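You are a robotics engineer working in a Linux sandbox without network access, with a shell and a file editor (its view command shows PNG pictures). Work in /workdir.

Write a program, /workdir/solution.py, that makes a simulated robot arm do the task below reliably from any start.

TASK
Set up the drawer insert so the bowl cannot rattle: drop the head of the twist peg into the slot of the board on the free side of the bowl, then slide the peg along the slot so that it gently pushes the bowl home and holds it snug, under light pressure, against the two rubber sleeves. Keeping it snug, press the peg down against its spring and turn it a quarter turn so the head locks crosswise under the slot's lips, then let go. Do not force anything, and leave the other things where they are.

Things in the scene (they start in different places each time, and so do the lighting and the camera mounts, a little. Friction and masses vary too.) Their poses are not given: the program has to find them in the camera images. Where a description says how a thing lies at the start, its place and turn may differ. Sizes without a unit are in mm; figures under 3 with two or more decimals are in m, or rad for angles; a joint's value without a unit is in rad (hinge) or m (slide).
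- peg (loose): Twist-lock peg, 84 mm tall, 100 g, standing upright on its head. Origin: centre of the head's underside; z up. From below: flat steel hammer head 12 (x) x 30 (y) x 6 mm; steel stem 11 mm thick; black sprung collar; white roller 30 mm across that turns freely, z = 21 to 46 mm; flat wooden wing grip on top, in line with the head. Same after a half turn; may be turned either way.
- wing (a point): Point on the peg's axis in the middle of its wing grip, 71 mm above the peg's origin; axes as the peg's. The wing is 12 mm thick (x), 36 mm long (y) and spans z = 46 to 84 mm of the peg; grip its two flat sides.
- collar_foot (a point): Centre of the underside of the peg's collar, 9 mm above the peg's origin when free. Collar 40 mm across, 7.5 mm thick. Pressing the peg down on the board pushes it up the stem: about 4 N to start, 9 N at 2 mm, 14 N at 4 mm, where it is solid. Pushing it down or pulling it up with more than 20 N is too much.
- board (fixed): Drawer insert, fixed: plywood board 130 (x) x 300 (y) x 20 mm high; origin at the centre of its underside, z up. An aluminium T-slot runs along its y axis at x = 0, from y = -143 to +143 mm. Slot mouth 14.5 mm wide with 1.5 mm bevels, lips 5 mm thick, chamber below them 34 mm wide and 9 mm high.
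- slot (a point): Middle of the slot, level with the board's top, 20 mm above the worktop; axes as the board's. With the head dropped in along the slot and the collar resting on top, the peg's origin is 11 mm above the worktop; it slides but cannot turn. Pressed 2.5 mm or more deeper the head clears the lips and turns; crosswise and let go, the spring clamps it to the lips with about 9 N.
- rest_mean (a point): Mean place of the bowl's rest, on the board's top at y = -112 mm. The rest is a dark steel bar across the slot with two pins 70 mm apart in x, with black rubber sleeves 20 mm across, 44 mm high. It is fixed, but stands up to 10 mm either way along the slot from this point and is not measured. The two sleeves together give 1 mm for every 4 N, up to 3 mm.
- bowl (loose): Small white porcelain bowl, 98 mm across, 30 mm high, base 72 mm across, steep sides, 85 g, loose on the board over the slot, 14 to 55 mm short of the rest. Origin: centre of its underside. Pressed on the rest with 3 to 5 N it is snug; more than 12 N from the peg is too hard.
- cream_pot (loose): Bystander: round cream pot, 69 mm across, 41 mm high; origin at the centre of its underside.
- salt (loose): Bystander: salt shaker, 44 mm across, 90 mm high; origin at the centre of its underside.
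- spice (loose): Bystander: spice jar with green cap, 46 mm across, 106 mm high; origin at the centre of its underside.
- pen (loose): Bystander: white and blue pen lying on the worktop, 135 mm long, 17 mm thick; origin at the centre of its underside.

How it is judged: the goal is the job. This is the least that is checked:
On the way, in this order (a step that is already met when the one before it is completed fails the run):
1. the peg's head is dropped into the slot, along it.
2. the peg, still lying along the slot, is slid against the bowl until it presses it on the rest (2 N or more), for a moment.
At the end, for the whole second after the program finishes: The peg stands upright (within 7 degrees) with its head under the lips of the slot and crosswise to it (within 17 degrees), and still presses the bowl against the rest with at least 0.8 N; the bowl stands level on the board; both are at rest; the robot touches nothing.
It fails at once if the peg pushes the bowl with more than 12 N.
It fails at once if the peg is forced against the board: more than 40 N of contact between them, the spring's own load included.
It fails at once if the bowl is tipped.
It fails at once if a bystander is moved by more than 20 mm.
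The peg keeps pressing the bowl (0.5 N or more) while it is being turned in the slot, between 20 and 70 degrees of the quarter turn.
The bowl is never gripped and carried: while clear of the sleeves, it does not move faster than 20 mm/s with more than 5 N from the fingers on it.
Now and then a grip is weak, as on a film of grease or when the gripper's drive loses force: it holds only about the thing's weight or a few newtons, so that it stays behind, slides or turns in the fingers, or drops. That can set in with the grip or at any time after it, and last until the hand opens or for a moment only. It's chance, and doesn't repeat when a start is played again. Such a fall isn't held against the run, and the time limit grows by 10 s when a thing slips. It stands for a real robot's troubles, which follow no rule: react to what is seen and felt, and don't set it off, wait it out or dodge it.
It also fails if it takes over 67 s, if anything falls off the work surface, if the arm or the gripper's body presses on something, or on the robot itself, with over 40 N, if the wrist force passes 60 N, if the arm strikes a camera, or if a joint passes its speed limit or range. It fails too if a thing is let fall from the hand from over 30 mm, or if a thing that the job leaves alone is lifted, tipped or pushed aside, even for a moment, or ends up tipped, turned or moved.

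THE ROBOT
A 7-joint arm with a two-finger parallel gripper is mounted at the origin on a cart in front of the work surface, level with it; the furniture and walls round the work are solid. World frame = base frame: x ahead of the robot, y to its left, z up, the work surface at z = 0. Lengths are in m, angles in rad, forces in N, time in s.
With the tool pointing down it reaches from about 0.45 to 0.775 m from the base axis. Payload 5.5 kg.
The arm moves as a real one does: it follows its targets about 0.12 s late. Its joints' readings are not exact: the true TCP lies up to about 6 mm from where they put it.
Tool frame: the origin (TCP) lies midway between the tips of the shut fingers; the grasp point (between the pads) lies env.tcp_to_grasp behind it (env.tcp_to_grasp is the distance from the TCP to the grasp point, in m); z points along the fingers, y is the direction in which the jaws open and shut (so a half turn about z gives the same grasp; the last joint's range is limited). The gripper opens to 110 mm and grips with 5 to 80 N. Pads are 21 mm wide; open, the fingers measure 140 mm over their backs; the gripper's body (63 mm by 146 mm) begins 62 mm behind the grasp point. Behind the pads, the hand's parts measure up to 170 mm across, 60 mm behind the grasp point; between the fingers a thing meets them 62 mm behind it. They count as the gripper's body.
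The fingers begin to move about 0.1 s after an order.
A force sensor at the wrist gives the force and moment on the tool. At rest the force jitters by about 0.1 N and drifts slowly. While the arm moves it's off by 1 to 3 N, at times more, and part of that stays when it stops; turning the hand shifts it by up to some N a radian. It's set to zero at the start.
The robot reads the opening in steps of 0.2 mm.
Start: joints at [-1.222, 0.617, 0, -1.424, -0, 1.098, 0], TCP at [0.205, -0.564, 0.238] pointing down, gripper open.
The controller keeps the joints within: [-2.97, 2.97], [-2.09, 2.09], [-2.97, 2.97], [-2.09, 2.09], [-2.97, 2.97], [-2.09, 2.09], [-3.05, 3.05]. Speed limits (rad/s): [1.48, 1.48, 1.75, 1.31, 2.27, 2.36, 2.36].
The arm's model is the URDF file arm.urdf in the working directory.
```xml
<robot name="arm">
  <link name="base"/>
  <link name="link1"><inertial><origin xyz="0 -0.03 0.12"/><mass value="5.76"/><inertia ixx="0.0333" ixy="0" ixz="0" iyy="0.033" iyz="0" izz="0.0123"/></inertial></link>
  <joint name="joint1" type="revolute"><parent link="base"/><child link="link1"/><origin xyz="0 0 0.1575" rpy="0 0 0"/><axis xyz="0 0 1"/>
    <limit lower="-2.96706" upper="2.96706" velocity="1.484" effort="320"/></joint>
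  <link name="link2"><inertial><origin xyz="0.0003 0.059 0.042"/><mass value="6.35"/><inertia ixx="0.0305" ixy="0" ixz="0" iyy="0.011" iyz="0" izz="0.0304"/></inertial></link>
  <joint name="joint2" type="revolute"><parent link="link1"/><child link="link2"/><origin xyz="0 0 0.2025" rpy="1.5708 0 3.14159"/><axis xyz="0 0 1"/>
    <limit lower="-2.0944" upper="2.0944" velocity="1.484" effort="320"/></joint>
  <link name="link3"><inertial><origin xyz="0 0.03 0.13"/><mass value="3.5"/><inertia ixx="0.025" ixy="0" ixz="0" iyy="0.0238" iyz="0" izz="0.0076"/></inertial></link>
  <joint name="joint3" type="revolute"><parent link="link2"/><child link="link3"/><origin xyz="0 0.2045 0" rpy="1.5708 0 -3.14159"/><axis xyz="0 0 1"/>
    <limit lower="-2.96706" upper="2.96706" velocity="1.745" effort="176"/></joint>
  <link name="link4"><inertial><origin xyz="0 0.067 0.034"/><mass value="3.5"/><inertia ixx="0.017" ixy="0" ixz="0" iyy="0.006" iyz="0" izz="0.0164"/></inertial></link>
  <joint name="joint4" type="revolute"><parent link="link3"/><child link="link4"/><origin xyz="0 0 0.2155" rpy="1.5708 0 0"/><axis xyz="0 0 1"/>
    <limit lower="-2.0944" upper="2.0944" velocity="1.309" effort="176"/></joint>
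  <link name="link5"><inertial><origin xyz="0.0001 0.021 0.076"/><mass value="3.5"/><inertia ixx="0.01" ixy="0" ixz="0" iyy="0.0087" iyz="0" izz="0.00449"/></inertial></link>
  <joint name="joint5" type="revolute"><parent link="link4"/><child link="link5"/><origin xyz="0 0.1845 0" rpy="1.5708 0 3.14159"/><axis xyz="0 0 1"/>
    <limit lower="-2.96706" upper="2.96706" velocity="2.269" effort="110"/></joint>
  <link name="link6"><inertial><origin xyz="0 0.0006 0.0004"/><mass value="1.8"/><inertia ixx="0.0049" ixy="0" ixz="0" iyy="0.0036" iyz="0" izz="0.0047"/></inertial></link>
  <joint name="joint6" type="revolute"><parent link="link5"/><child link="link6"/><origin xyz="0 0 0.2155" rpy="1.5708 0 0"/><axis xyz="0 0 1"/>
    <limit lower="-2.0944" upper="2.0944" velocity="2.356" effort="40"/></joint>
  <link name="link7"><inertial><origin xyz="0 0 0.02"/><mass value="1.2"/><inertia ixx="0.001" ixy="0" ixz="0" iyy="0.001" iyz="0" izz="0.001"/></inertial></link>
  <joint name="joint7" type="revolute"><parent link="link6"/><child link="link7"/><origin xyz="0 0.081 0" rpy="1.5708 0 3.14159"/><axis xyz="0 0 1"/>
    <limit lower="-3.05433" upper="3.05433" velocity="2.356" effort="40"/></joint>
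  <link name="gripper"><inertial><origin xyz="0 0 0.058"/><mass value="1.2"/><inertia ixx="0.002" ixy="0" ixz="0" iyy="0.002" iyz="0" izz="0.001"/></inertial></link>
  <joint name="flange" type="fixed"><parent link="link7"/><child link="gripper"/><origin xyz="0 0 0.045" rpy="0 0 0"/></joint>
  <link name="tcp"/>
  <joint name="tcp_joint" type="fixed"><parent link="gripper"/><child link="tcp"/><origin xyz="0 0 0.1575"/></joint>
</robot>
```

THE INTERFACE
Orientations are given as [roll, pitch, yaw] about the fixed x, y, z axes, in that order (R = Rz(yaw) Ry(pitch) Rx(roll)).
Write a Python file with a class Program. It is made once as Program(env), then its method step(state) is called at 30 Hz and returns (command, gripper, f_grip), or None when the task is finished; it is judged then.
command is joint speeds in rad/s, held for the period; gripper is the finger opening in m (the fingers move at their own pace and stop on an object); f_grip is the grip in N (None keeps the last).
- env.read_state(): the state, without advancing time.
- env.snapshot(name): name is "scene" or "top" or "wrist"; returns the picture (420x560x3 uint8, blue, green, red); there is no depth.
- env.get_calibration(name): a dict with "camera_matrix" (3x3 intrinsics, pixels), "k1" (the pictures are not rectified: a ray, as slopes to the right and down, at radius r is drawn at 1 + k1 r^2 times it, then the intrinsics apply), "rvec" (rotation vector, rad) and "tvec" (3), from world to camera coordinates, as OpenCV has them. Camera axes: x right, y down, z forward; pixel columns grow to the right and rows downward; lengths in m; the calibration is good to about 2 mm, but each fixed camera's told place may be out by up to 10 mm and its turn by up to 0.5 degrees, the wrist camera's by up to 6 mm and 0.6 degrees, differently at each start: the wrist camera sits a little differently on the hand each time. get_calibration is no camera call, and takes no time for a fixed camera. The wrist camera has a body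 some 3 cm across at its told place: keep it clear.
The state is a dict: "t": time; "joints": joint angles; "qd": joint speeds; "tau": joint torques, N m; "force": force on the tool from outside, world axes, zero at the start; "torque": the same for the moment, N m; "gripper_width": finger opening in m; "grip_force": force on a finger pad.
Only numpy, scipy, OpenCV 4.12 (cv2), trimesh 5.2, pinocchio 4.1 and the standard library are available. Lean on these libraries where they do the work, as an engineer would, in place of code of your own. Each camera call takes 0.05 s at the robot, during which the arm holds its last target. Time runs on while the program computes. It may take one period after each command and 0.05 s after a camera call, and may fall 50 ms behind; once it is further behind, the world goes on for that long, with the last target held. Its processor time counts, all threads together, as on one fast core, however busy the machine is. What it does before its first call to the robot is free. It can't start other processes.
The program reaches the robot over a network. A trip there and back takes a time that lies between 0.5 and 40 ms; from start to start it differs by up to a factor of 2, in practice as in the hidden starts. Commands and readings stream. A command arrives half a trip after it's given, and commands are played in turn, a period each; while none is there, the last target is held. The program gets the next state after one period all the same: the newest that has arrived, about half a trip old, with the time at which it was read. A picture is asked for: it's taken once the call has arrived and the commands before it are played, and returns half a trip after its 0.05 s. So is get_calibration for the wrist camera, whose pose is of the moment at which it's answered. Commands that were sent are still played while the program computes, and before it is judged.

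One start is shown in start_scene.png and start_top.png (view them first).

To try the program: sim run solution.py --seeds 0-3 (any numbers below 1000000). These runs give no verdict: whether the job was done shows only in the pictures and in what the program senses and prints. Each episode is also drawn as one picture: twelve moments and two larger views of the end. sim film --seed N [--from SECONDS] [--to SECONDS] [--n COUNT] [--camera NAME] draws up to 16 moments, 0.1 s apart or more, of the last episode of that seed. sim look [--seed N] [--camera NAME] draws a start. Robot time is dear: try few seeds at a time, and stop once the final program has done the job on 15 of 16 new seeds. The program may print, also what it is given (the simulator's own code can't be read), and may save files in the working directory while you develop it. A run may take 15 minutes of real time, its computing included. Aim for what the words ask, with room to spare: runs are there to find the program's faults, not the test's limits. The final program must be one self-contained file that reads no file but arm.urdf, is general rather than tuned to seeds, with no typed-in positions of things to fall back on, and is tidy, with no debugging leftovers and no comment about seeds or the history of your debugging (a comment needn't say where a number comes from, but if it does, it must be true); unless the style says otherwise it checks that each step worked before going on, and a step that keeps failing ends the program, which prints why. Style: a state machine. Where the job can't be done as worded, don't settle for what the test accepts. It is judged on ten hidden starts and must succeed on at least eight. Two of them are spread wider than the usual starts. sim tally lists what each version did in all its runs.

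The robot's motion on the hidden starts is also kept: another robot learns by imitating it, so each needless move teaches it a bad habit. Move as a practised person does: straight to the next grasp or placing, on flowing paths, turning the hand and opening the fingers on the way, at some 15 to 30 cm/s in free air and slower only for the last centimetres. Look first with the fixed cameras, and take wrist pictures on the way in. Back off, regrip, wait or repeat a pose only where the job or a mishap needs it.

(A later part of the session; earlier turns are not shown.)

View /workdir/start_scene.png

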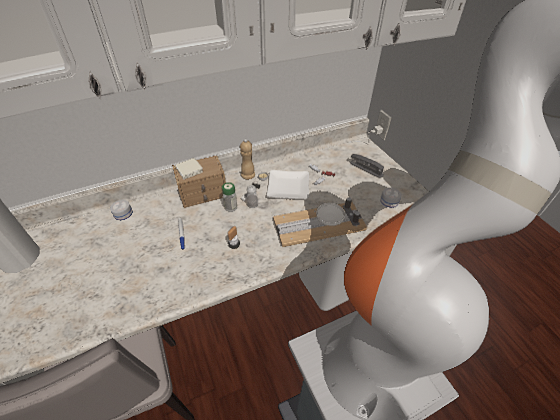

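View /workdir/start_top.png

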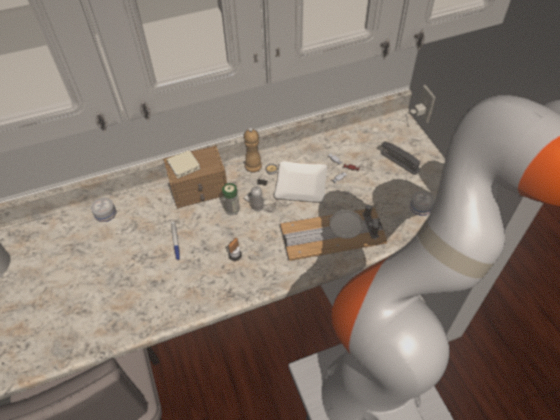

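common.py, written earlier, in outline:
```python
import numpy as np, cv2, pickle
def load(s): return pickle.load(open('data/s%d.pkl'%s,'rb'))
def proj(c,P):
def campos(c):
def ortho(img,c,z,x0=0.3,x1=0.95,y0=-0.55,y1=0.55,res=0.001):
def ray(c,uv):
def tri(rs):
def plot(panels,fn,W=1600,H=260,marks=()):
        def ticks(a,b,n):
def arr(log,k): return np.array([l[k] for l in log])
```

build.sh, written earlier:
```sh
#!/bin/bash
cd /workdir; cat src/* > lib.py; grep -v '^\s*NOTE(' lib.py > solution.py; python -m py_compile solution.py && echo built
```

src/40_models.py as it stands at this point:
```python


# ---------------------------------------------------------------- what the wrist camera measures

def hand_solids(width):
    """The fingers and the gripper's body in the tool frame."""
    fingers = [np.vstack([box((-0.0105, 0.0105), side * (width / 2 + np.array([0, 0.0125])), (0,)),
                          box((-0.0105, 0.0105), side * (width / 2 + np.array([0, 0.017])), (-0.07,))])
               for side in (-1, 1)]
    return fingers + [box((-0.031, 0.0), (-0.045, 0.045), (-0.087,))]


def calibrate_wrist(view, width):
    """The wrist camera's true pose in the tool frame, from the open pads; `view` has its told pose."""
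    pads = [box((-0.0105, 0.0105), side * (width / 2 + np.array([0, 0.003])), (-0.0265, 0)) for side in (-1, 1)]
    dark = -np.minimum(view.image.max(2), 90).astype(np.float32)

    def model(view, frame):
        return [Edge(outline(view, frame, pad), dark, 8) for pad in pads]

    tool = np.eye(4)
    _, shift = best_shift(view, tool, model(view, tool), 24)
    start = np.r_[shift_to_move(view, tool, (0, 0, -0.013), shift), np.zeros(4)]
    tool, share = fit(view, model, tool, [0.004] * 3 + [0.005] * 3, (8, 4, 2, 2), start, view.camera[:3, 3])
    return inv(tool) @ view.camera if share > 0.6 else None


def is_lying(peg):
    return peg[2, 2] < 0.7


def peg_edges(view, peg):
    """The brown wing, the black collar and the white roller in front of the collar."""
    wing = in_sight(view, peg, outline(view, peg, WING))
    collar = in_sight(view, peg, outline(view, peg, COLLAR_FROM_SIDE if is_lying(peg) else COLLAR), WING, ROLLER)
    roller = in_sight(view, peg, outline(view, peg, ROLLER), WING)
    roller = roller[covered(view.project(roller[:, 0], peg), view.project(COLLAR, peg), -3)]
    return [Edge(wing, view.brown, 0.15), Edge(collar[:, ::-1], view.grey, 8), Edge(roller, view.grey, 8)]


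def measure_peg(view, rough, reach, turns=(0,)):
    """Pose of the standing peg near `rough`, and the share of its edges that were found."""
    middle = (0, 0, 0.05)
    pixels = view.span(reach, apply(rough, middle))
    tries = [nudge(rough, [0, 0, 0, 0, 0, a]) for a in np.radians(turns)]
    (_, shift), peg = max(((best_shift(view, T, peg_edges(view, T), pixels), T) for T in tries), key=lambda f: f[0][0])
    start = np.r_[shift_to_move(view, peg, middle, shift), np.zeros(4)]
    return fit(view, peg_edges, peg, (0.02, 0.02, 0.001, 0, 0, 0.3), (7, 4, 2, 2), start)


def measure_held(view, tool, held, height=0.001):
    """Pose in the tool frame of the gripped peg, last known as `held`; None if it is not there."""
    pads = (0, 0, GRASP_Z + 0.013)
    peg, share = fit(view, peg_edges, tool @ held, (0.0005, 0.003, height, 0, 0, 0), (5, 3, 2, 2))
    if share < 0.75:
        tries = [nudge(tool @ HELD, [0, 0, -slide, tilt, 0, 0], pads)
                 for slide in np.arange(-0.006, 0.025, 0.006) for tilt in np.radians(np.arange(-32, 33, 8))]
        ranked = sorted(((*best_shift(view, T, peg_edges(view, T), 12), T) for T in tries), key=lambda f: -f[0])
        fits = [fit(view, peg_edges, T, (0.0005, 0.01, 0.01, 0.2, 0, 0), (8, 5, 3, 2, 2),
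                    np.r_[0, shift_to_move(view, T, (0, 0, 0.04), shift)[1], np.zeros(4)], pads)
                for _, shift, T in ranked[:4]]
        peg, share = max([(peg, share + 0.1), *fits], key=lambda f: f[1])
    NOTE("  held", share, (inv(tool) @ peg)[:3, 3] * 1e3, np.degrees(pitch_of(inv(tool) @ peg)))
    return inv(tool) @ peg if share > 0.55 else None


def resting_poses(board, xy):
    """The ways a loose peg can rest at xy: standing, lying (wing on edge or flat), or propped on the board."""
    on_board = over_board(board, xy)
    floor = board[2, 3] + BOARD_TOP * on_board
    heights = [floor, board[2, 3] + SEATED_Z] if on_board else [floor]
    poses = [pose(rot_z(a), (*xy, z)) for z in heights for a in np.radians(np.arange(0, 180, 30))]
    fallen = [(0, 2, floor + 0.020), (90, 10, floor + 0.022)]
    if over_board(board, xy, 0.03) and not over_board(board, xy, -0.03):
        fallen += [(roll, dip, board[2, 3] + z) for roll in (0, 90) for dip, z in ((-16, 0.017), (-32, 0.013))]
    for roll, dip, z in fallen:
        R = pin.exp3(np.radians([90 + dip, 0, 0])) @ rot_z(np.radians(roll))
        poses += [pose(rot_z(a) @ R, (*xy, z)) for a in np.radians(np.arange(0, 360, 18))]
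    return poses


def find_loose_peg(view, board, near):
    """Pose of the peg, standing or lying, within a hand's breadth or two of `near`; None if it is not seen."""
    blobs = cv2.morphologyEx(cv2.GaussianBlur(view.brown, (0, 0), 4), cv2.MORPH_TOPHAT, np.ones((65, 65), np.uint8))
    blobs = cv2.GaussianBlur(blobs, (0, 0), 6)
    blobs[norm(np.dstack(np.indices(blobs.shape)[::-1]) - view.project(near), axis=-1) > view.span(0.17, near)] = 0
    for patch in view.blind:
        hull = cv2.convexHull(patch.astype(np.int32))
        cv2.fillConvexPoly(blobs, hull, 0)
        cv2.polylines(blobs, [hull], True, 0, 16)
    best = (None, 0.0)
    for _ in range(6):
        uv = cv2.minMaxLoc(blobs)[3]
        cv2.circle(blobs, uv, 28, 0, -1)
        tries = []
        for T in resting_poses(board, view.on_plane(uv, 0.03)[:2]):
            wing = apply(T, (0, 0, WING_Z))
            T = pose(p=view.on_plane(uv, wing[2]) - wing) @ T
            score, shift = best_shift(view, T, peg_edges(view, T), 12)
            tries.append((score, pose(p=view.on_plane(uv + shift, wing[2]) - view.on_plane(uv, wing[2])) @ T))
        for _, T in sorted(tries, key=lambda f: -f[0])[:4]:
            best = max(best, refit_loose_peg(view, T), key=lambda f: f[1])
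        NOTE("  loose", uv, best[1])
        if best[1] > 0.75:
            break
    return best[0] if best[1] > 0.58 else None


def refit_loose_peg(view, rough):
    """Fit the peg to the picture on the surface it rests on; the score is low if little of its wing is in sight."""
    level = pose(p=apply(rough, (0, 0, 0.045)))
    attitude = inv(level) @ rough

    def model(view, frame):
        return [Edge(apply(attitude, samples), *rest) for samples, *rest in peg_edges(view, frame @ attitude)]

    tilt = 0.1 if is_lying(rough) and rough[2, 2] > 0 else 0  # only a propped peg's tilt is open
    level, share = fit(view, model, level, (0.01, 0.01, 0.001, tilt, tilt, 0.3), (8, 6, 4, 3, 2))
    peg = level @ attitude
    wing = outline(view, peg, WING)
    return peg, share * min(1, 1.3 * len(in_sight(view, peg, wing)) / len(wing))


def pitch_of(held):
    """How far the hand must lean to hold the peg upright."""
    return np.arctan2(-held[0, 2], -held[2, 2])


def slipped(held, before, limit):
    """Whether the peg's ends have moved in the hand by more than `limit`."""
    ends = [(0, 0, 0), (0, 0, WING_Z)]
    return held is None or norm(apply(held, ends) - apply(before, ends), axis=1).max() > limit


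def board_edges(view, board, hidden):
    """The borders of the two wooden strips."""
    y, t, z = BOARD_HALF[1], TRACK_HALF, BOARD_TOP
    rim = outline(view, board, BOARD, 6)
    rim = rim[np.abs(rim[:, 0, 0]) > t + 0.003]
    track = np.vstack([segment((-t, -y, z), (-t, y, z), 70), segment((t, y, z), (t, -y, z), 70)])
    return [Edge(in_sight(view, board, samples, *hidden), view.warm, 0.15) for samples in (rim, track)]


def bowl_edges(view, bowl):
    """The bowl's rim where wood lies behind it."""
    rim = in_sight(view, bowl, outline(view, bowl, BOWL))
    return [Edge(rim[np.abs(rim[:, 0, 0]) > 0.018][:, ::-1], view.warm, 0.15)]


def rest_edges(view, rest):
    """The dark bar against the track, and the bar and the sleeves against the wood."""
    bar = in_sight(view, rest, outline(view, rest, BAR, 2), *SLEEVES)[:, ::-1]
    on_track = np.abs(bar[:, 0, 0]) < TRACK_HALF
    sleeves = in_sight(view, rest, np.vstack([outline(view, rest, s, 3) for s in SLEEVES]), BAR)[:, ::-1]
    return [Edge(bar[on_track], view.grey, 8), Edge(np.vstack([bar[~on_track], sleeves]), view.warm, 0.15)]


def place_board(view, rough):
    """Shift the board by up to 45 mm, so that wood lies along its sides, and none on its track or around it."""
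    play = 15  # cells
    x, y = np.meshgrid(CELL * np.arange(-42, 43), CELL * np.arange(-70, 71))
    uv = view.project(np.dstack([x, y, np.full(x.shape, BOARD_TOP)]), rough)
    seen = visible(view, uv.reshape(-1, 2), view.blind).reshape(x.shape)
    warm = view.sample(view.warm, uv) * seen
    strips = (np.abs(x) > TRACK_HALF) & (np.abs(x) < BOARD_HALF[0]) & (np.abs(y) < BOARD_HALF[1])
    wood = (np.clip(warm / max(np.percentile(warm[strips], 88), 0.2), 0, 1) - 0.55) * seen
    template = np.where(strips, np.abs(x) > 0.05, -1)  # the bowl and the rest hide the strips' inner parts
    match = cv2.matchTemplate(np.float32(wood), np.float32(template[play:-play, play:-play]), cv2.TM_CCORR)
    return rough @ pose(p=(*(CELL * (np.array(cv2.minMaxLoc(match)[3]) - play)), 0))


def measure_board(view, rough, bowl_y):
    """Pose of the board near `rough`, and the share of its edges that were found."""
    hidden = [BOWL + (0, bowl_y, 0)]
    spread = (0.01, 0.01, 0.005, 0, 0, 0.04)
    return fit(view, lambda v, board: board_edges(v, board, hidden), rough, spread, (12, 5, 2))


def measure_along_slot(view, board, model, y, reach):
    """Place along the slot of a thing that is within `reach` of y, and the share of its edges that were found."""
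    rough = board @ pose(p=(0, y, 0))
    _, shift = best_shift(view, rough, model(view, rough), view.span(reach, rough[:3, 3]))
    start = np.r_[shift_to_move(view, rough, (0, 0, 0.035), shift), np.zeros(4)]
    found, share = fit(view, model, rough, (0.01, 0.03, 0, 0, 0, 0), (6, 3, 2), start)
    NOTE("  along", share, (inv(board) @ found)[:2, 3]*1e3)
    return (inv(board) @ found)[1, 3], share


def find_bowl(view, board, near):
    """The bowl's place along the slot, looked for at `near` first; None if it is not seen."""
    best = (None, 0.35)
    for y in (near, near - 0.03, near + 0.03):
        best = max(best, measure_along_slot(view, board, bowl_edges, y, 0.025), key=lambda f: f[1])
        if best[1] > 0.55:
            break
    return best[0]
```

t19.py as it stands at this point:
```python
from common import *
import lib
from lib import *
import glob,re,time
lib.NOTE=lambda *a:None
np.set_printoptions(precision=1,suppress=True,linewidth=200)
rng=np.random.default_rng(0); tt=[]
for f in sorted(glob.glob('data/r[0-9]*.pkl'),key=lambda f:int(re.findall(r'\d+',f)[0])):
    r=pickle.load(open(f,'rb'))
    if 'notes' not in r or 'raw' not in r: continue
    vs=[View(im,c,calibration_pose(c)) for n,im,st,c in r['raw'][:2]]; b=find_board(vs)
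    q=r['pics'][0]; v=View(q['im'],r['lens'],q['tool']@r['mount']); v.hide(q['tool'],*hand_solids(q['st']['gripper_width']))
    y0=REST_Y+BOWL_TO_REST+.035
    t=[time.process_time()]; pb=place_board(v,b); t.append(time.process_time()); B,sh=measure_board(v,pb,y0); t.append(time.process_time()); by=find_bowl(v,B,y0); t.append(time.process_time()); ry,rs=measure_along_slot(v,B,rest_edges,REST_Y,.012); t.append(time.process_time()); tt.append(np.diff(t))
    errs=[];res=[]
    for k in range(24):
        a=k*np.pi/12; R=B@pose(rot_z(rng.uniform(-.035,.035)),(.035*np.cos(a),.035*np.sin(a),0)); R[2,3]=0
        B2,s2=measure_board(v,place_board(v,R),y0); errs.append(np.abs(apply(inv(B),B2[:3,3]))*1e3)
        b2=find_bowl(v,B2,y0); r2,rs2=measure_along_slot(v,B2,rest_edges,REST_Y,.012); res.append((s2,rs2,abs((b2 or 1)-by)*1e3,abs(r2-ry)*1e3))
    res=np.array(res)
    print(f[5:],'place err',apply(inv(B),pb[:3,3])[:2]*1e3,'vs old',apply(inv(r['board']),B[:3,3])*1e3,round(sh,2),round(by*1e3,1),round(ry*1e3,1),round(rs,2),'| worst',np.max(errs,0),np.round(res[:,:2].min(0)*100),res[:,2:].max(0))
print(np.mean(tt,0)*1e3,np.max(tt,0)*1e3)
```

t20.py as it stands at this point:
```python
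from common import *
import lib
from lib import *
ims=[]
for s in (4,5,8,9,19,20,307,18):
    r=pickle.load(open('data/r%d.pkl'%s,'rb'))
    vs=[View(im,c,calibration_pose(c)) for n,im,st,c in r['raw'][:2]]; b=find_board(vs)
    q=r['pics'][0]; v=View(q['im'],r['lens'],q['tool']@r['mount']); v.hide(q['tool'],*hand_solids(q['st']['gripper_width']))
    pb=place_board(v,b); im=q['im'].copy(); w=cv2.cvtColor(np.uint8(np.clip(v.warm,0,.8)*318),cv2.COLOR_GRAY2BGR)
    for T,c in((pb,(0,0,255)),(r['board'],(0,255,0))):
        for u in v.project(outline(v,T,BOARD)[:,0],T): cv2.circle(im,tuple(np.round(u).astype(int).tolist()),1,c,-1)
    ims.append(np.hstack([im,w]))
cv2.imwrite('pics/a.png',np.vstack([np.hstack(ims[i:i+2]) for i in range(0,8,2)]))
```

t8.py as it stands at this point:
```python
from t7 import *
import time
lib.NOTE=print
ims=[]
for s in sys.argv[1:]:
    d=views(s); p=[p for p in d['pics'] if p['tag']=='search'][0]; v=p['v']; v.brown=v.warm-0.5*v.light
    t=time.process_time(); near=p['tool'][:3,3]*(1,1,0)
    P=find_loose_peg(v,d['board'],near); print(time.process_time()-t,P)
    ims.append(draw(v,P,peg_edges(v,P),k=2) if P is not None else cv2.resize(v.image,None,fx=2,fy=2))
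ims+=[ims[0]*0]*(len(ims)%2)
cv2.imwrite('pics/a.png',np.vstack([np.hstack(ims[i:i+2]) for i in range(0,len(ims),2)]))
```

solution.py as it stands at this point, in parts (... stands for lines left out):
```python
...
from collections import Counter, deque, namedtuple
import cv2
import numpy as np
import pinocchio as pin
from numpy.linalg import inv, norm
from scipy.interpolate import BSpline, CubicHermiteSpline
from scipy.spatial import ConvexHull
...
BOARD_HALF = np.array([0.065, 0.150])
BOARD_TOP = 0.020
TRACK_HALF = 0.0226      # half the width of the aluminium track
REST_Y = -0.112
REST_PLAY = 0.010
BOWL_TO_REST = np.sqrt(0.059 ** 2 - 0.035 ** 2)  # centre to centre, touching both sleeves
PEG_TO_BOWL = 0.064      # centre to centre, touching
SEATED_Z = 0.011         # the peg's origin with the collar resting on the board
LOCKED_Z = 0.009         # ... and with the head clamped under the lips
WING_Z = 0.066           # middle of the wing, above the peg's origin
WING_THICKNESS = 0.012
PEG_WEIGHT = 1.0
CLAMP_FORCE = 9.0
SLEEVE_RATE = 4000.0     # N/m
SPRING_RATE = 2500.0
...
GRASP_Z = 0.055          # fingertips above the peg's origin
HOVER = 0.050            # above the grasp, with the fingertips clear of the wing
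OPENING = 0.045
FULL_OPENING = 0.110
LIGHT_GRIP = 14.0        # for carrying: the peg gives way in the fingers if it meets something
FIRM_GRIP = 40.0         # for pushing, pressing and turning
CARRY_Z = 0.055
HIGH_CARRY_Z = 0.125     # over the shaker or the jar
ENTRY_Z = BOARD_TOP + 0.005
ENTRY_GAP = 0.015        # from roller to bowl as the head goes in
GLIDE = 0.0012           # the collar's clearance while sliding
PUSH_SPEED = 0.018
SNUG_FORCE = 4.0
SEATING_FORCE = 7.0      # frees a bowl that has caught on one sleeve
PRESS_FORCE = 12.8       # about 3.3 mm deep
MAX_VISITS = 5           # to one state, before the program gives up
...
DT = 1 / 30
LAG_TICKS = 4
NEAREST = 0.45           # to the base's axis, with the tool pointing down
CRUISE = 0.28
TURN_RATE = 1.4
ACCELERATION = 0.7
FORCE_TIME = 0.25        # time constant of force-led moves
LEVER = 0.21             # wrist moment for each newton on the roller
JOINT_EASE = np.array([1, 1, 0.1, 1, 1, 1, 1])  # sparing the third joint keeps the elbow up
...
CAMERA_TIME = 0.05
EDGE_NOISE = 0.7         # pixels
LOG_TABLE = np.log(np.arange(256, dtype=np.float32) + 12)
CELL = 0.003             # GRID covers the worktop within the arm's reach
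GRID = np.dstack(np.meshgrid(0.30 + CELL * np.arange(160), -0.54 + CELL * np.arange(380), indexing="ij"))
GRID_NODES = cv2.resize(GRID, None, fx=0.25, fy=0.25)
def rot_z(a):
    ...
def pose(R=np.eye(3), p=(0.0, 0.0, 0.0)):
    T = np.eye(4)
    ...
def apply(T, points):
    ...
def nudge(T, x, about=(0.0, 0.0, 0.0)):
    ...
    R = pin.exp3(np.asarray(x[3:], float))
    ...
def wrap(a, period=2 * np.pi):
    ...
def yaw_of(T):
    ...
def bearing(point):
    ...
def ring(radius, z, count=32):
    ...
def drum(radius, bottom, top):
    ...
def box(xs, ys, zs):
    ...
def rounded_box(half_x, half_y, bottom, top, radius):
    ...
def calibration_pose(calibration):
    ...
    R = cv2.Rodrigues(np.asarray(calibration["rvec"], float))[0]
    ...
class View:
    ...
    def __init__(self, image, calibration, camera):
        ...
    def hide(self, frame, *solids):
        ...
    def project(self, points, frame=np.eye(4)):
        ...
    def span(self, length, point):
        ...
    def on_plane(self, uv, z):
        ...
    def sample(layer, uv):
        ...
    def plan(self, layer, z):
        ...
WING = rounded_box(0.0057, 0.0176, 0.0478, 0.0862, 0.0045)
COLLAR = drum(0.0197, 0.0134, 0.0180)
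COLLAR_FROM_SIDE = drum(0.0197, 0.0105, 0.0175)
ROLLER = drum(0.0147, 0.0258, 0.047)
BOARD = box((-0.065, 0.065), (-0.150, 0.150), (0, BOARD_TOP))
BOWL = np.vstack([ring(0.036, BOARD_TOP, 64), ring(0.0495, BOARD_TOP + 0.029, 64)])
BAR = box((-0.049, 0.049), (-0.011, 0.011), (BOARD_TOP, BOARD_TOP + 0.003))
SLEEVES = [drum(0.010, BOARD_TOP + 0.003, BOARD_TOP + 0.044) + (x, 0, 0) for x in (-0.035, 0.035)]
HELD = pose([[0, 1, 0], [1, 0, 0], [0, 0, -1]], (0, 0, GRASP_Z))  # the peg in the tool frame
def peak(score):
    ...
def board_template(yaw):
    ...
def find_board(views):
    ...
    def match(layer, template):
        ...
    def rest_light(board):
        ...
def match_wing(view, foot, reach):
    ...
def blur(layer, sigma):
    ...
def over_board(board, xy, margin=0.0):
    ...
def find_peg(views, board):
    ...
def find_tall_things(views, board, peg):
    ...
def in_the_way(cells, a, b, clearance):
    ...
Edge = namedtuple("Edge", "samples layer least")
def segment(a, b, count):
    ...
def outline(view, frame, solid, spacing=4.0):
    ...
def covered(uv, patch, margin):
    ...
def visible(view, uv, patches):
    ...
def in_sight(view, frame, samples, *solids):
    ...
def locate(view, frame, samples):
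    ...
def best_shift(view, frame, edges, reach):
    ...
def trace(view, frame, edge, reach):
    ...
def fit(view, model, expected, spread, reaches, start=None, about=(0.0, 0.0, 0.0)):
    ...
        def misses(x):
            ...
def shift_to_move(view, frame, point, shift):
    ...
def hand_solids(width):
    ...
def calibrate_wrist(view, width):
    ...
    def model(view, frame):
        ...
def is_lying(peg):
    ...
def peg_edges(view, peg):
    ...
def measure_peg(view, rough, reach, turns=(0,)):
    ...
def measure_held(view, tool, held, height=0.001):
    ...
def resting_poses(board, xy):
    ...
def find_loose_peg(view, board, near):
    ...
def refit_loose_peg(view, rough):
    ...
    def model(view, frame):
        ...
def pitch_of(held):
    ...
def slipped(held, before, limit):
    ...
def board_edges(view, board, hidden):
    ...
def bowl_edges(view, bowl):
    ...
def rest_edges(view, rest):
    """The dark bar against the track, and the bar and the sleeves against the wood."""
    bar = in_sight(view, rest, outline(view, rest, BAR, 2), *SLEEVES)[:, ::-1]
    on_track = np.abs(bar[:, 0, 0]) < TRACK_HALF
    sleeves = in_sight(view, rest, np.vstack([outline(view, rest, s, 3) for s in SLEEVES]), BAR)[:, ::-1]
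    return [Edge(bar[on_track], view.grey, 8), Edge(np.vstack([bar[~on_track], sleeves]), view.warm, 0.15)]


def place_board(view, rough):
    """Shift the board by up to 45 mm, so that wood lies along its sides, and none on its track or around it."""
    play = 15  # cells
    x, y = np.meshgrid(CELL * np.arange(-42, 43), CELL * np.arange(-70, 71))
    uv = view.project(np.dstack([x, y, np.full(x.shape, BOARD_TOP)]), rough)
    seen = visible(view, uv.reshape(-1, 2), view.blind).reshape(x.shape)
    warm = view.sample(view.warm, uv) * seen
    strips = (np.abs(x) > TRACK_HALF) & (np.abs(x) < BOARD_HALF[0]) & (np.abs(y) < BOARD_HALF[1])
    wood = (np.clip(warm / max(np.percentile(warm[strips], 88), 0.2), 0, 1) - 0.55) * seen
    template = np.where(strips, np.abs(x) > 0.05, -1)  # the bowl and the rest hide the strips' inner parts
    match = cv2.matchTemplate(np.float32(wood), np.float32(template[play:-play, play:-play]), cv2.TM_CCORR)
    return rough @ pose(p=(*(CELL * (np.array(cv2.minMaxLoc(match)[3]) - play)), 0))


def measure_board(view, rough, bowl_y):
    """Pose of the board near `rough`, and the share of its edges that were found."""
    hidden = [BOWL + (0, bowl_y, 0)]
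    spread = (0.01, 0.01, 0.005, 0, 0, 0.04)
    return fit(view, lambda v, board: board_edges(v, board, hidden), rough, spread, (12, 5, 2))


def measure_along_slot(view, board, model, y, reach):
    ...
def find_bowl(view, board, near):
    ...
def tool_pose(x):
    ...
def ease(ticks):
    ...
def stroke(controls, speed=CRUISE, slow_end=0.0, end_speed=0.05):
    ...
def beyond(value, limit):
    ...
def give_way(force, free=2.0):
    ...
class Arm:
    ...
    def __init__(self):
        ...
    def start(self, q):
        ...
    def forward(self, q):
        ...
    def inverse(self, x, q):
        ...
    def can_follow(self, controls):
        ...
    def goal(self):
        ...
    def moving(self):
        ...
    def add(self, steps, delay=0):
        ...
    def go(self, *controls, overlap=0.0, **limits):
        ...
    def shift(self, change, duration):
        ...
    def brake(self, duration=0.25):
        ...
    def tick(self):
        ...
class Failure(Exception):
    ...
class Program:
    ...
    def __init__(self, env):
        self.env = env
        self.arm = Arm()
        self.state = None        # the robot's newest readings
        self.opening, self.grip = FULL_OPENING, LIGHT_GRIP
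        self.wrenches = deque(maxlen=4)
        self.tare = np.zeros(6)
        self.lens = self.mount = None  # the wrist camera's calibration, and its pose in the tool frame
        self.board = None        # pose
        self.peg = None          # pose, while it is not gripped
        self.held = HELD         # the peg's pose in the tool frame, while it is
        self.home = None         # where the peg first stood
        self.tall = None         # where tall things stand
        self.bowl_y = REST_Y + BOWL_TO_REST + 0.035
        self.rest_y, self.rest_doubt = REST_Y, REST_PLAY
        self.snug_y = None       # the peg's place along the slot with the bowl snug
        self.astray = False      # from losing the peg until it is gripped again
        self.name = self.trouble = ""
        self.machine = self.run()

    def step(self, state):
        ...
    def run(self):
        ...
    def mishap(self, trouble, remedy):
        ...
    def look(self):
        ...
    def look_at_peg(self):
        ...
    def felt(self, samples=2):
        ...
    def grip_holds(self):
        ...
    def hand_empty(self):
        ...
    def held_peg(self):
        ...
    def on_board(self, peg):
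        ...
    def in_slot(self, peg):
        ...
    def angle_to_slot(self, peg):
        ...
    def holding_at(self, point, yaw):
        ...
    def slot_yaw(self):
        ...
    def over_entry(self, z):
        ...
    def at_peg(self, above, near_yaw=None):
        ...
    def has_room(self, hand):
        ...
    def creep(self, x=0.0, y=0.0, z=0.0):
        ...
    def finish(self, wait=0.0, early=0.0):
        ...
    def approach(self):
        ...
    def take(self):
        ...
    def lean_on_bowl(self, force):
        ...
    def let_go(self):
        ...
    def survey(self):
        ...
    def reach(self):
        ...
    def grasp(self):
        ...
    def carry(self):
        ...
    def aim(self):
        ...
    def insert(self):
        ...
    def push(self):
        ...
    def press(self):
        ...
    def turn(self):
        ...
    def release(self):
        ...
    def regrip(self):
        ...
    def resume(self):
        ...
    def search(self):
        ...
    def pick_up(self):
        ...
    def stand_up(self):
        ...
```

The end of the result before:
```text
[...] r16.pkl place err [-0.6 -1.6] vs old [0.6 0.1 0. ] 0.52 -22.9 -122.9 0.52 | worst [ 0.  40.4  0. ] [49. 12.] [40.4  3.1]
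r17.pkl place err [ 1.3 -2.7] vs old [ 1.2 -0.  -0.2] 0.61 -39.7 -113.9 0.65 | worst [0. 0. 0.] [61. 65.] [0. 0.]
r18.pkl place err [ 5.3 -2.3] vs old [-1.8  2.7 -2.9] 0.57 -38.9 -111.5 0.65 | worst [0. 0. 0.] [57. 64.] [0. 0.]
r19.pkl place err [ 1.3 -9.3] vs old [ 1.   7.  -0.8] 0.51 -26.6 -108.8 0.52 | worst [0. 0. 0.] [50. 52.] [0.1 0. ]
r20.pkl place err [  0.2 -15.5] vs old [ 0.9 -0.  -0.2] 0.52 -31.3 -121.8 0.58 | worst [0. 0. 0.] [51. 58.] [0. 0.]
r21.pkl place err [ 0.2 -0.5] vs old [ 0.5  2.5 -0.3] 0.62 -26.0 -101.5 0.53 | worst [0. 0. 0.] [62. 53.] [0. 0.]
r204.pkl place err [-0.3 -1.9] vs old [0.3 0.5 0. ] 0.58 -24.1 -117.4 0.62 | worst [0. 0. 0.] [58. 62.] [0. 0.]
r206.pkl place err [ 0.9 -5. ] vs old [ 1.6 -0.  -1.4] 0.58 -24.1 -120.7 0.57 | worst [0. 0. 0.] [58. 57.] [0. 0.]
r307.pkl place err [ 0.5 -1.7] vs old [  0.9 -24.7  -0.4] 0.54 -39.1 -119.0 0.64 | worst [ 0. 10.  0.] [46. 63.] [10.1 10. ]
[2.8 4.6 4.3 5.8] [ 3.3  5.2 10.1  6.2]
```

```bash
cd /workdir && python - <<'E'
def sub(f,a,b):
    s=open(f).read(); assert s.count(a)==1,(f,a,s.count(a)); open(f,'w').write(s.replace(a,b))
f='src/40_models.py'
sub(f,'''    template = np.where(strips, np.abs(x) > 0.05, -1)  # the bowl and the rest hide the strips' inner parts
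''','''    template = strips * np.where(np.abs(x) > 0.05, 4, 1)  # the bowl and the rest hide much of the inner parts
''')
sub(f,'so that wood lies along its sides, and none on its track or around it.','to where its two strips cover the most wood and the least of anything else.')
E
./build.sh; python t19.py
```

```text
built
r0.pkl place err [2.1 0.6] vs old [ 1.   2.8 -0.4] 0.56 -20.7 -104.7 0.57 | worst [0. 0. 0.] [56. 57.] [0. 0.]
r1.pkl place err [ 0.7 -2.3] vs old [ 1. -0. -0.] 0.58 -39.3 -112.8 0.52 | worst [0. 0. 0.] [58. 52.] [0. 0.]
r2.pkl place err [ 1.3 -1.1] vs old [0.8 1.7 0. ] 0.65 -26.5 -107.3 0.59 | worst [0. 0. 0.] [65. 59.] [0. 0.]
r3.pkl place err [-0.4  0. ] vs old [ 1.3 -0.  -0.2] 0.57 -37.6 -112.7 0.56 | worst [0. 0. 0.] [57. 56.] [0. 0.]
r4.pkl place err [ 1.5 -1.8] vs old [ 0.4 -0.  -0.1] 0.59 -29.0 -113.7 0.55 | worst [ 0.  22.1  0.1] [45. 21.] [22.1  3.4]
r5.pkl place err [-1.1 -1. ] vs old [ 1.2 -0.  -0.2] 0.55 -19.2 -115.6 0.56 | worst [ 0.  53.9  0.1] [39. 21.] [53.9  9.5]
r6.pkl place err [-0.8 -1.5] vs old [ 0.7  2.4 -0.1] 0.52 -37.3 -108.4 0.54 | worst [0. 0. 0.] [52. 54.] [0. 0.]
r7.pkl place err [ 0.8 -1.5] vs old [0.4 0.4 0.1] 0.55 -30.9 -105.8 0.58 | worst [0. 0. 0.] [55. 58.] [0. 0.]
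r8.pkl place err [1.  0.1] vs old [ 2.5  3.5 -0.9] 0.58 -30.4 -115.0 0.6 | worst [0. 0. 0.] [58. 60.] [0. 0.]
r9.pkl place err [-0.1 -0.5] vs old [ 1.4  1.8 -0.7] 0.57 -30.6 -104.0 0.63 | worst [0. 0. 0.] [57. 63.] [0. 0.]
r10.pkl place err [ 0.6 -0.1] vs old [ 0. -0. -0.] 0.6 -20.5 -118.5 0.52 | worst [ 0.  42.2  0.1] [55. 17.] [42.2 23.9]
r11.pkl place err [ 0.6 -1.2] vs old [-0.7  2.5 -0.9] 0.51 -28.5 -104.2 0.59 | worst [0.  0.1 0. ] [51. 56.] [0.1 0.1]
r12.pkl place err [ 1.5 -0.7] vs old [ 0.7  0.1 -0.3] 0.56 -22.5 -116.7 0.61 | worst [0. 0. 0.] [56. 61.] [0. 0.]
r13.pkl place err [ 1.1 -0.8] vs old [ 1.2  0.4 -0.4] 0.52 -19.4 -104.2 0.52 | worst [0. 0. 0.] [52. 52.] [0. 0.]
r14.pkl place err [-0.7 -2.3] vs old [ 1.3 -0.2  0. ] 0.57 -28.2 -110.5 0.61 | worst [0. 0. 0.] [57. 60.] [0. 0.]
r15.pkl place err [ 2.4 -1.5] vs old [-0.  0.  0.] 0.49 -24.7 -122.6 0.34 | worst [0.  0.1 0. ] [48. 33.] [0.1 0.1]
r16.pkl place err [-0.6 -1.6] vs old [0.6 0.1 0. ] 0.52 -22.9 -122.9 0.52 | worst [ 0.  21.9  0.1] [43. 51.] [21.9 21.9]
r17.pkl place err [ 1.3 -2.7] vs old [ 1.2 -0.  -0.2] 0.61 -39.7 -113.9 0.65 | worst [0. 0. 0.] [61. 65.] [0. 0.]
r18.pkl place err [5.3 0.7] vs old [-1.8  2.7 -2.9] 0.57 -38.9 -111.6 0.64 | worst [0. 0. 0.] [57. 64.] [0. 0.]
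r19.pkl place err [ 1.2 -3.3] vs old [ 1.   7.  -0.8] 0.51 -26.7 -108.8 0.52 | worst [0. 0. 0.] [50. 52.] [0.1 0. ]
r20.pkl place err [-0.1 -0.5] vs old [ 0.9  0.  -0.2] 0.52 -31.3 -121.8 0.58 | worst [0. 0. 0.] [51. 58.] [0. 0.]
r21.pkl place err [ 0.2 -0.5] vs old [ 0.5  2.5 -0.3] 0.62 -26.0 -101.5 0.53 | worst [0. 0. 0.] [62. 53.] [0. 0.]
r204.pkl place err [-0.3 -1.9] vs old [0.3 0.5 0. ] 0.58 -24.1 -117.4 0.62 | worst [ 0.  43.5  0.1] [58. 14.] [43.5  7.6]
r206.pkl place err [ 0.9 -2. ] vs old [ 1.6 -0.  -1.4] 0.58 -24.1 -120.7 0.57 | worst [0. 0. 0.] [58. 57.] [0. 0.]
r307.pkl place err [ 0.5 -1.7] vs old [  0.9 -24.7  -0.4] 0.54 -39.1 -119.0 0.64 | worst [0. 0. 0.] [54. 64.] [0. 0.]
[2.8 4.7 4.5 6. ] [ 3.2  5.2 10.5  6.7]
```

```bash
cd /workdir && sed -i 's/max(np.percentile(warm\[strips\], 88), 0.2)/np.clip(np.percentile(warm[strips], 88), 0.3, 0.7)/' src/40_models.py && ./build.sh && sed -i "s/res\[:,2:\].max(0))/res[:,2:].max(0),[k*15 for k,e in enumerate(errs) if e.max()>3])/" t19.py && python t19.py | awk -F'|' '{print substr($1,1,10) $2}'
```

```text
built
r0.pkl pla worst [0. 0. 0.] [56. 57.] [0. 0.] []
r1.pkl pla worst [0. 0. 0.] [58. 52.] [0. 0.] []
r2.pkl pla worst [0. 0. 0.] [65. 59.] [0. 0.] []
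r3.pkl pla worst [0. 0. 0.] [57. 56.] [0. 0.] []
r4.pkl pla worst [0.  3.4 0. ] [50. 55.] [3.4 3.4] [180]
r5.pkl pla worst [ 0.  53.9  0.1] [39. 21.] [53.9  9.5] [0, 15, 30, 165, 180, 195, 345]
r6.pkl pla worst [0. 0. 0.] [52. 54.] [0. 0.] []
r7.pkl pla worst [0. 0. 0.] [55. 58.] [0. 0.] []
r8.pkl pla worst [0. 0. 0.] [58. 60.] [0. 0.] []
r9.pkl pla worst [0. 0. 0.] [57. 63.] [0. 0.] []
r10.pkl pl worst [ 0.  42.2  0.1] [55. 17.] [42.2 23.9] [15]
r11.pkl pl worst [0.  0.1 0. ] [51. 56.] [0.1 0.1] []
r12.pkl pl worst [0. 0. 0.] [56. 61.] [0. 0.] []
r13.pkl pl worst [0. 0. 0.] [52. 52.] [0. 0.] []
r14.pkl pl worst [0. 0. 0.] [57. 60.] [0. 0.] []
r15.pkl pl worst [0.  0.1 0. ] [48. 33.] [0.1 0.1] []
r16.pkl pl worst [0. 0. 0.] [52. 51.] [0. 0.] []
r17.pkl pl worst [0. 0. 0.] [61. 65.] [0. 0.] []
r18.pkl pl worst [0. 0. 0.] [57. 64.] [0. 0.] []
r19.pkl pl worst [0. 0. 0.] [50. 52.] [0.1 0. ] []
r20.pkl pl worst [0. 0. 0.] [51. 58.] [0. 0.] []
r21.pkl pl worst [0. 0. 0.] [62. 53.] [0. 0.] []
r204.pkl p worst [ 0.  43.5  0.1] [58. 14.] [43.5  7.6] [30]
r206.pkl p worst [0. 0. 0.] [58. 57.] [0. 0.] []
r307.pkl p worst [0. 0. 0.] [54. 64.] [0. 0.] []
[2.7 4.5 4
```

```bash
cd /workdir && cat > t21.py <<'E'
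from common import *
import lib
src=open('lib.py').read().replace("    return rough @ pose(p=(*(CELL","    global W; W=wood,match\n    return rough @ pose(p=(*(CELL")
exec(src); NOTE=lambda *a:None
np.set_printoptions(precision=1,suppress=True)
ims=[]
for s,dx in((5,.035),(5,-.035),(5,0),(10,.034),(204,.03)):
    r=pickle.load(open('data/r%d.pkl'%s,'rb')); q=r['pics'][0]; v=View(q['im'],r['lens'],q['tool']@r['mount']); v.hide(q['tool'],*hand_solids(q['st']['gripper_width']))
    for da in(-.035,0,.035):
        R=r['board']@pose(rot_z(da),(dx,0.009,0.005)); p=place_board(v,R); print(s,dx,da,apply(inv(r['board']),p[:3,3])*1e3)
    w,m=W; ims.append(np.vstack([cv2.resize(np.uint8((w+.55)*255),None,fx=4,fy=4,interpolation=0),cv2.resize(cv2.normalize(m,None,0,255,cv2.NORM_MINMAX).astype(np.uint8),(340,340),interpolation=0)]))
cv2.imwrite('pics/a.png',np.hstack(ims))
E
python t21.py
```

View /workdir/pics/a.png

```text
5 0.035 -0.035 [  3.5 -31.9   5. ]
5 0.035 0 [  2. -36.   5.]
5 0.035 0.035 [ -2.4 -37.3   5. ]
5 -0.035 -0.035 [  2.4 -37.3   5. ]
5 -0.035 0 [  1. -36.   5.]
5 -0.035 0.035 [ -0.4 -34.8   5. ]
5 0 -0.035 [ 2.7 -0.1  5. ]
5 0 0 [3. 0. 5.]
5 0 0.035 [ 0.4 -3.   5. ]
10 0.034 -0.035 [0.7 1.2 5. ]
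10 0.034 0 [ 1. -0.  5.]
10 0.034 0.035 [-0.1 40.8  5. ]
204 0.03 -0.035 [-0.3  1.1  5. ]
204 0.03 0 [0. 0. 5.]
204 0.03 0.035 [0.2 2.  5. ]
```

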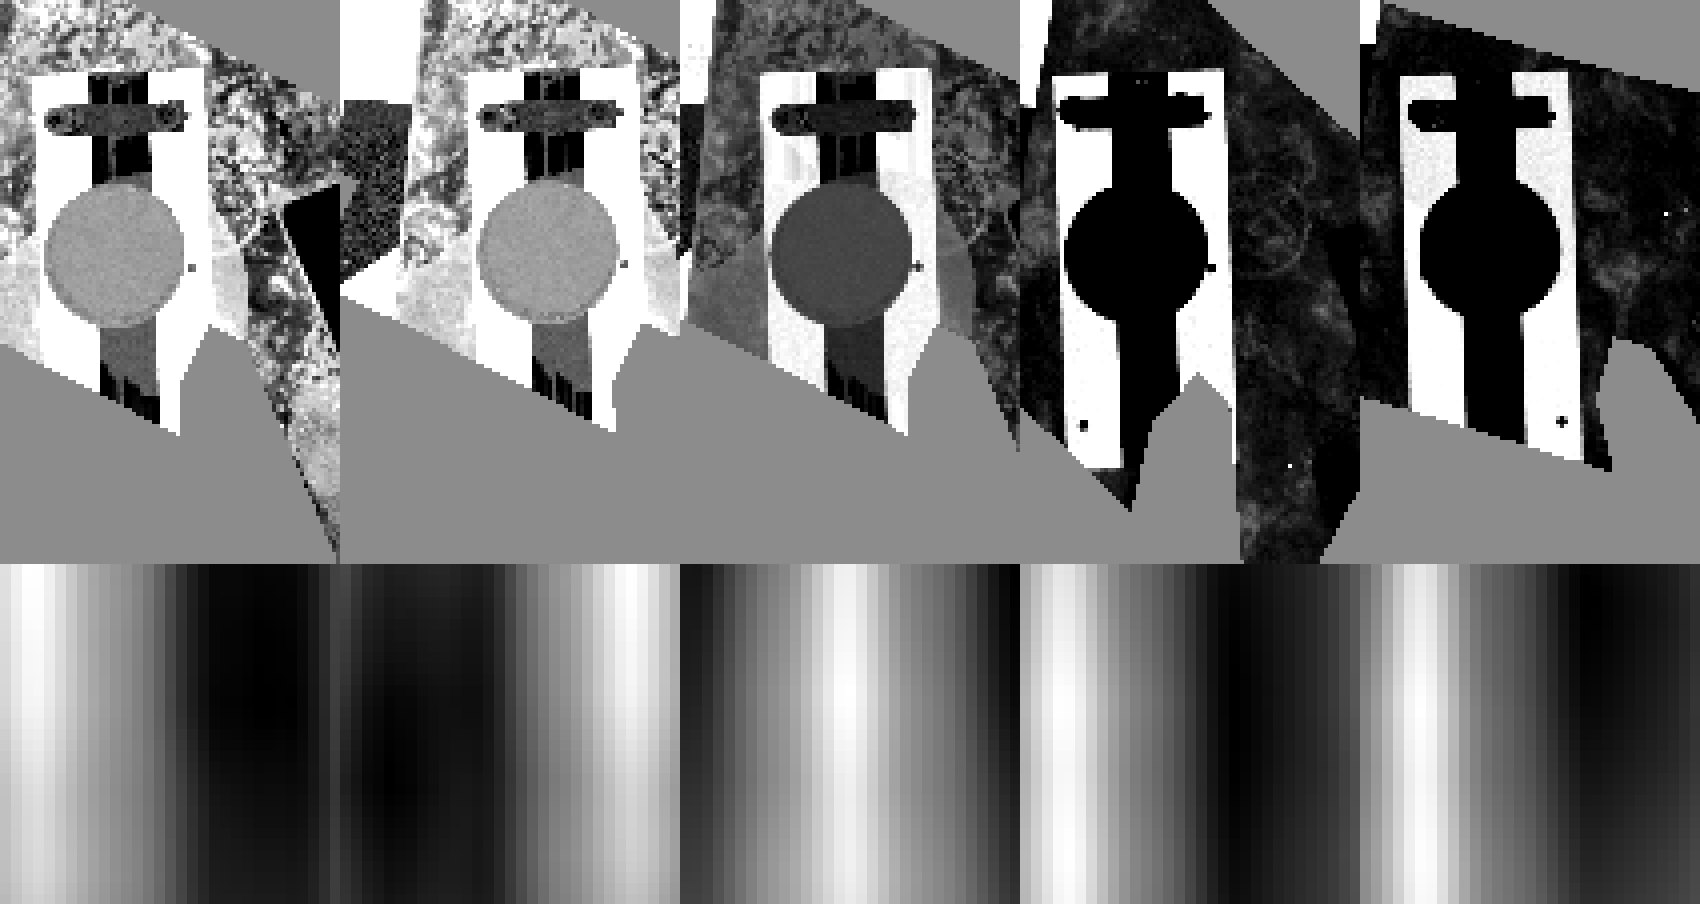

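```bash
cd /workdir && python - <<'E'
f='src/40_models.py'
s=open(f).read(); a=s.index('def place_board'); b=s.index('def measure_board')
s=s[:a]+'''def place_board(view, rough):
    """Shift the board by up to 45 mm, to where its two strips cover the most wood and the least of anything else."""
    play = 15  # cells
    x, y = np.meshgrid(CELL * np.arange(-42, 43), CELL * np.arange(-70, 71))
    uv = view.project(np.dstack([x, y, np.full(x.shape, BOARD_TOP)]), rough)
    seen = visible(view, uv.reshape(-1, 2), view.blind).reshape(x.shape)
    warm = view.sample(view.warm, uv) * seen
    inside = (np.abs(x) < BOARD_HALF[0]) & (np.abs(y) < BOARD_HALF[1])
    level = np.clip(np.percentile(warm[inside], 92), 0.3, 0.7)
    wood = (np.clip(warm / level, 0.3, 1) - 0.6) * seen
    weight = np.select([np.abs(x) > 0.05, np.abs(x) > TRACK_HALF], [4, 1])  # the bowl and the rest hide the inner wood
    match = cv2.matchTemplate(np.float32(wood), np.float32(weight * inside)[play:-play, play:-play], cv2.TM_CCORR)
    return rough @ pose(p=(*(CELL * (np.array(cv2.minMaxLoc(match)[3]) - play)), 0))


'''+s[b:]
open(f,'w').write(s)
def sub(f,a,b):
    s=open(f).read(); assert s.count(a)==1,(f,a,s.count(a)); open(f,'w').write(s.replace(a,b))
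sub('src/60_program.py','self.rest_y, self.rest_doubt = REST_Y, REST_PLAY','self.rest_y, self.rest_doubt = REST_Y, 3 * REST_PLAY  # until the rest is seen')
E
./build.sh; python t19.py; sed -n '/def reach(self)/,/def carry/p' solution.py; sed -n '/def push(self)/,/def press/p' solution.py
```

```text
built
r0.pkl place err [2.1 0.6] vs old [ 1.   2.8 -0.4] 0.56 -20.7 -104.7 0.57 | worst [0. 0. 0.] [56. 57.] [0. 0.] []
r1.pkl place err [ 0.7 -2.3] vs old [ 1. -0. -0.] 0.58 -39.3 -112.8 0.52 | worst [0. 0. 0.] [58. 52.] [0. 0.] []
r2.pkl place err [ 1.3 -1.1] vs old [0.8 1.7 0. ] 0.65 -26.5 -107.3 0.59 | worst [0. 0. 0.] [65. 59.] [0. 0.] []
r3.pkl place err [-0.4  0. ] vs old [ 1.3 -0.  -0.2] 0.57 -37.6 -112.7 0.56 | worst [0. 0. 0.] [57. 56.] [0. 0.] []
r4.pkl place err [ 1.5 -1.8] vs old [ 0.4 -0.  -0.1] 0.59 -29.0 -113.7 0.55 | worst [0. 0. 0.] [59. 55.] [0. 0.] []
r5.pkl place err [-1.1 -1. ] vs old [ 1.2 -0.  -0.2] 0.55 -19.2 -115.6 0.56 | worst [0. 0. 0.] [55. 56.] [0. 0.] []
r6.pkl place err [-0.8 -1.5] vs old [ 0.7  2.4 -0.1] 0.52 -37.3 -108.4 0.54 | worst [0. 0. 0.] [52. 54.] [0. 0.] []
r7.pkl place err [ 0.8 -1.5] vs old [0.4 0.4 0.1] 0.55 -30.9 -105.8 0.58 | worst [0. 0. 0.] [55. 58.] [0. 0.] []
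r8.pkl place err [1.  0.1] vs old [ 2.5  3.5 -0.9] 0.58 -30.4 -115.0 0.6 | worst [0. 0. 0.] [58. 60.] [0. 0.] []
r9.pkl place err [-0.1 -0.5] vs old [ 1.4  1.8 -0.7] 0.57 -30.6 -104.0 0.63 | worst [0. 0. 0.] [57. 63.] [0. 0.] []
r10.pkl place err [ 0.6 -0.1] vs old [ 0. -0. -0.] 0.6 -20.5 -118.5 0.52 | worst [0. 0. 0.] [60. 52.] [0. 0.] []
r11.pkl place err [ 0.6 -1.2] vs old [-0.7  2.5 -0.9] 0.51 -28.5 -104.2 0.59 | worst [0.  0.1 0. ] [51. 56.] [0.1 0.1] []
r12.pkl place err [ 1.5 -0.7] vs old [ 0.7  0.1 -0.3] 0.56 -22.5 -116.7 0.61 | worst [0. 0. 0.] [56. 61.] [0. 0.] []
r13.pkl place err [ 1.1 -0.8] vs old [ 1.2  0.4 -0.4] 0.52 -19.4 -104.2 0.52 | worst [0. 0. 0.] [52. 52.] [0. 0.] []
r14.pkl place err [-0.7 -2.3] vs old [ 1.3 -0.2  0. ] 0.57 -28.2 -110.5 0.61 | worst [0. 0. 0.] [57. 60.] [0. 0.] []
r15.pkl place err [ 2.4 -1.5] vs old [-0.  0.  0.] 0.49 -24.7 -122.6 0.34 | worst [0.  0.1 0. ] [48. 33.] [0.1 0.1] []
r16.pkl place err [-0.6 -1.6] vs old [0.6 0.1 0. ] 0.52 -22.9 -122.9 0.52 | worst [0. 0. 0.] [52. 51.] [0. 0.] []
r17.pkl place err [ 1.3 -2.7] vs old [ 1.2 -0.  -0.2] 0.61 -39.7 -113.9 0.65 | worst [0. 0. 0.] [61. 65.] [0. 0.] []
r18.pkl place err [5.3 0.7] vs old [-1.8  2.7 -2.9] 0.57 -38.9 -111.6 0.64 | worst [0. 0. 0.] [57. 64.] [0. 0.] []
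r19.pkl place err [ 1.2 -3.3] vs old [ 1.   7.  -0.8] 0.51 -26.7 -108.8 0.52 | worst [0. 0. 0.] [50. 52.] [0.1 0. ] []
r20.pkl place err [-0.1 -0.5] vs old [ 0.9  0.  -0.2] 0.52 -31.3 -121.8 0.58 | worst [0. 0. 0.] [51. 58.] [0. 0.] []
r21.pkl place err [ 0.2 -0.5] vs old [ 0.5  2.5 -0.3] 0.62 -26.0 -101.5 0.53 | worst [0. 0. 0.] [62. 53.] [0. 0.] []
r204.pkl place err [-0.3 -1.9] vs old [0.3 0.5 0. ] 0.58 -24.1 -117.4 0.62 | worst [0. 0. 0.] [58. 62.] [0. 0.] []
r206.pkl place err [ 0.9 -2. ] vs old [ 1.6 -0.  -1.4] 0.58 -24.1 -120.7 0.57 | worst [0. 0. 0.] [58. 57.] [0. 0.] []
r307.pkl place err [ 0.5 -1.7] vs old [  0.9 -24.7  -0.4] 0.54 -39.1 -119.0 0.64 | worst [0. 0. 0.] [54. 64.] [0. 0.] []
[2.8 4.5 4.4 5.8] [ 3.7  5.  10.2  6.3]
    def reach(self):
        """Swing over the board to the peg, measuring the bowl and its rest on the way."""
        start, hover = self.arm.target, self.at_peg(HOVER)
        # The hand starts beside a wall: it leaves sideways, and turns only once it is clear.
        # It then keeps near the base and low, because cupboards hang over the back of the worktop.
        early, late = bearing(start) + np.array([0.38, 0.72]) * (bearing(hover) - bearing(start))
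        self.arm.go(start + (0, 0.12, 0, 0, 0),
                    (0.53 * np.cos(early), 0.53 * np.sin(early), 0.20, start[3], 0),
                    (0.50 * np.cos(late), 0.50 * np.sin(late), 0.17, (start[3] + hover[3]) / 2, 0),
                    hover + (0, 0, 0.06, 0, 0), hover)
        middle = apply(self.board, (0, REST_Y + 0.04, 0.03))
        ahead = self.arm.target + np.cumsum(self.arm.steps, axis=0)
        seen = np.array([apply(inv(tool_pose(x) @ self.mount), middle) for x in ahead])
        best_view = np.argmin(norm(seen[:, :2] / seen[:, 2:] - (0, -0.15), axis=1))
        for _ in range(best_view + LAG_TICKS):
            yield
        view, _ = self.look()
        self.opening = OPENING
        board, share = measure_board(view, place_board(view, self.board), self.bowl_y)
        if share > 0.3:
            error = board[:3, 3] - self.board[:3, 3]  # of the fixed cameras: much the same at the peg
            self.board, self.peg, self.home = board, pose(p=error) @ self.peg, self.home + error[:2]
            self.arm.shift((*error, 0, 0), len(self.arm.steps) * DT)
            yield
            self.bowl_y = find_bowl(view, board, self.bowl_y) or self.bowl_y
            yield
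            rest_y, share = measure_along_slot(view, board, rest_edges, REST_Y, REST_PLAY + 0.002)
            if share > 0.25:
                self.rest_y, self.rest_doubt = rest_y, 0.0
        yield from self.finish(early=0.3)
        return self.grasp

    def grasp(self):
        """Home in on the wing with two wrist pictures, and grip it."""
        yaw, floor = self.arm.goal[3], self.peg[2, 3]
        for _ in range(2):  # a picture taken on the move may be blurred
            peg, share = measure_peg(self.look_at_peg()[0], self.peg, 0.026, (-24, -12, 0, 12, 24))
            if share > 0.4:
                break
            yield from self.finish(wait=0.15)
        else:
            return self.mishap("the peg is not under the hand", self.search)
        self.peg = pose(peg[:3, :3], (*peg[:2, 3], floor))
        self.arm.shift(self.at_peg(HOVER, yaw) - self.arm.goal, 0.45)
        self.arm.go(self.at_peg(0, yaw), speed=0.08, overlap=0.25)
        while self.arm.target[2] > floor + GRASP_Z + 0.03:
            yield
        peg, share = measure_peg(self.look_at_peg()[0], self.peg, 0.007, (-8, 0, 8))
        if share < 0.55:
            return self.mishap("the peg is not made out between the fingers", self.search)
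        self.peg = peg
        self.arm.shift(self.at_peg(0, yaw) - self.arm.goal, 0.3)
        yield from self.finish(early=0.1)
        return (yield from self.take())

    def carry(self):
    def push(self):
        """Slide the peg along the slot until it presses the bowl on both sleeves."""
        snug = yield from self.lean_on_bowl(SNUG_FORCE)
        short = self.bowl_y > self.rest_y + self.rest_doubt + BOWL_TO_REST
        if snug and (short or abs(self.felt(4)[0]) > 0.8):
            snug = (yield from self.lean_on_bowl(SEATING_FORCE)) and (yield from self.lean_on_bowl(SNUG_FORCE))
        if not self.grip_holds():
            return self.mishap("the grip has given way", self.regrip)
        if slipped(measure_held(*self.look_at_peg(), self.held, height=0.0002), self.held, 0.0008):
            return self.mishap("the peg has moved in the fingers", self.regrip)
        if not snug:
            self.rest_doubt += REST_PLAY
            return self.mishap("the rest is not felt where it should be", self.push)
        self.snug_y = self.on_board(self.held_peg())[1]
        return self.press

    def press(self):
```

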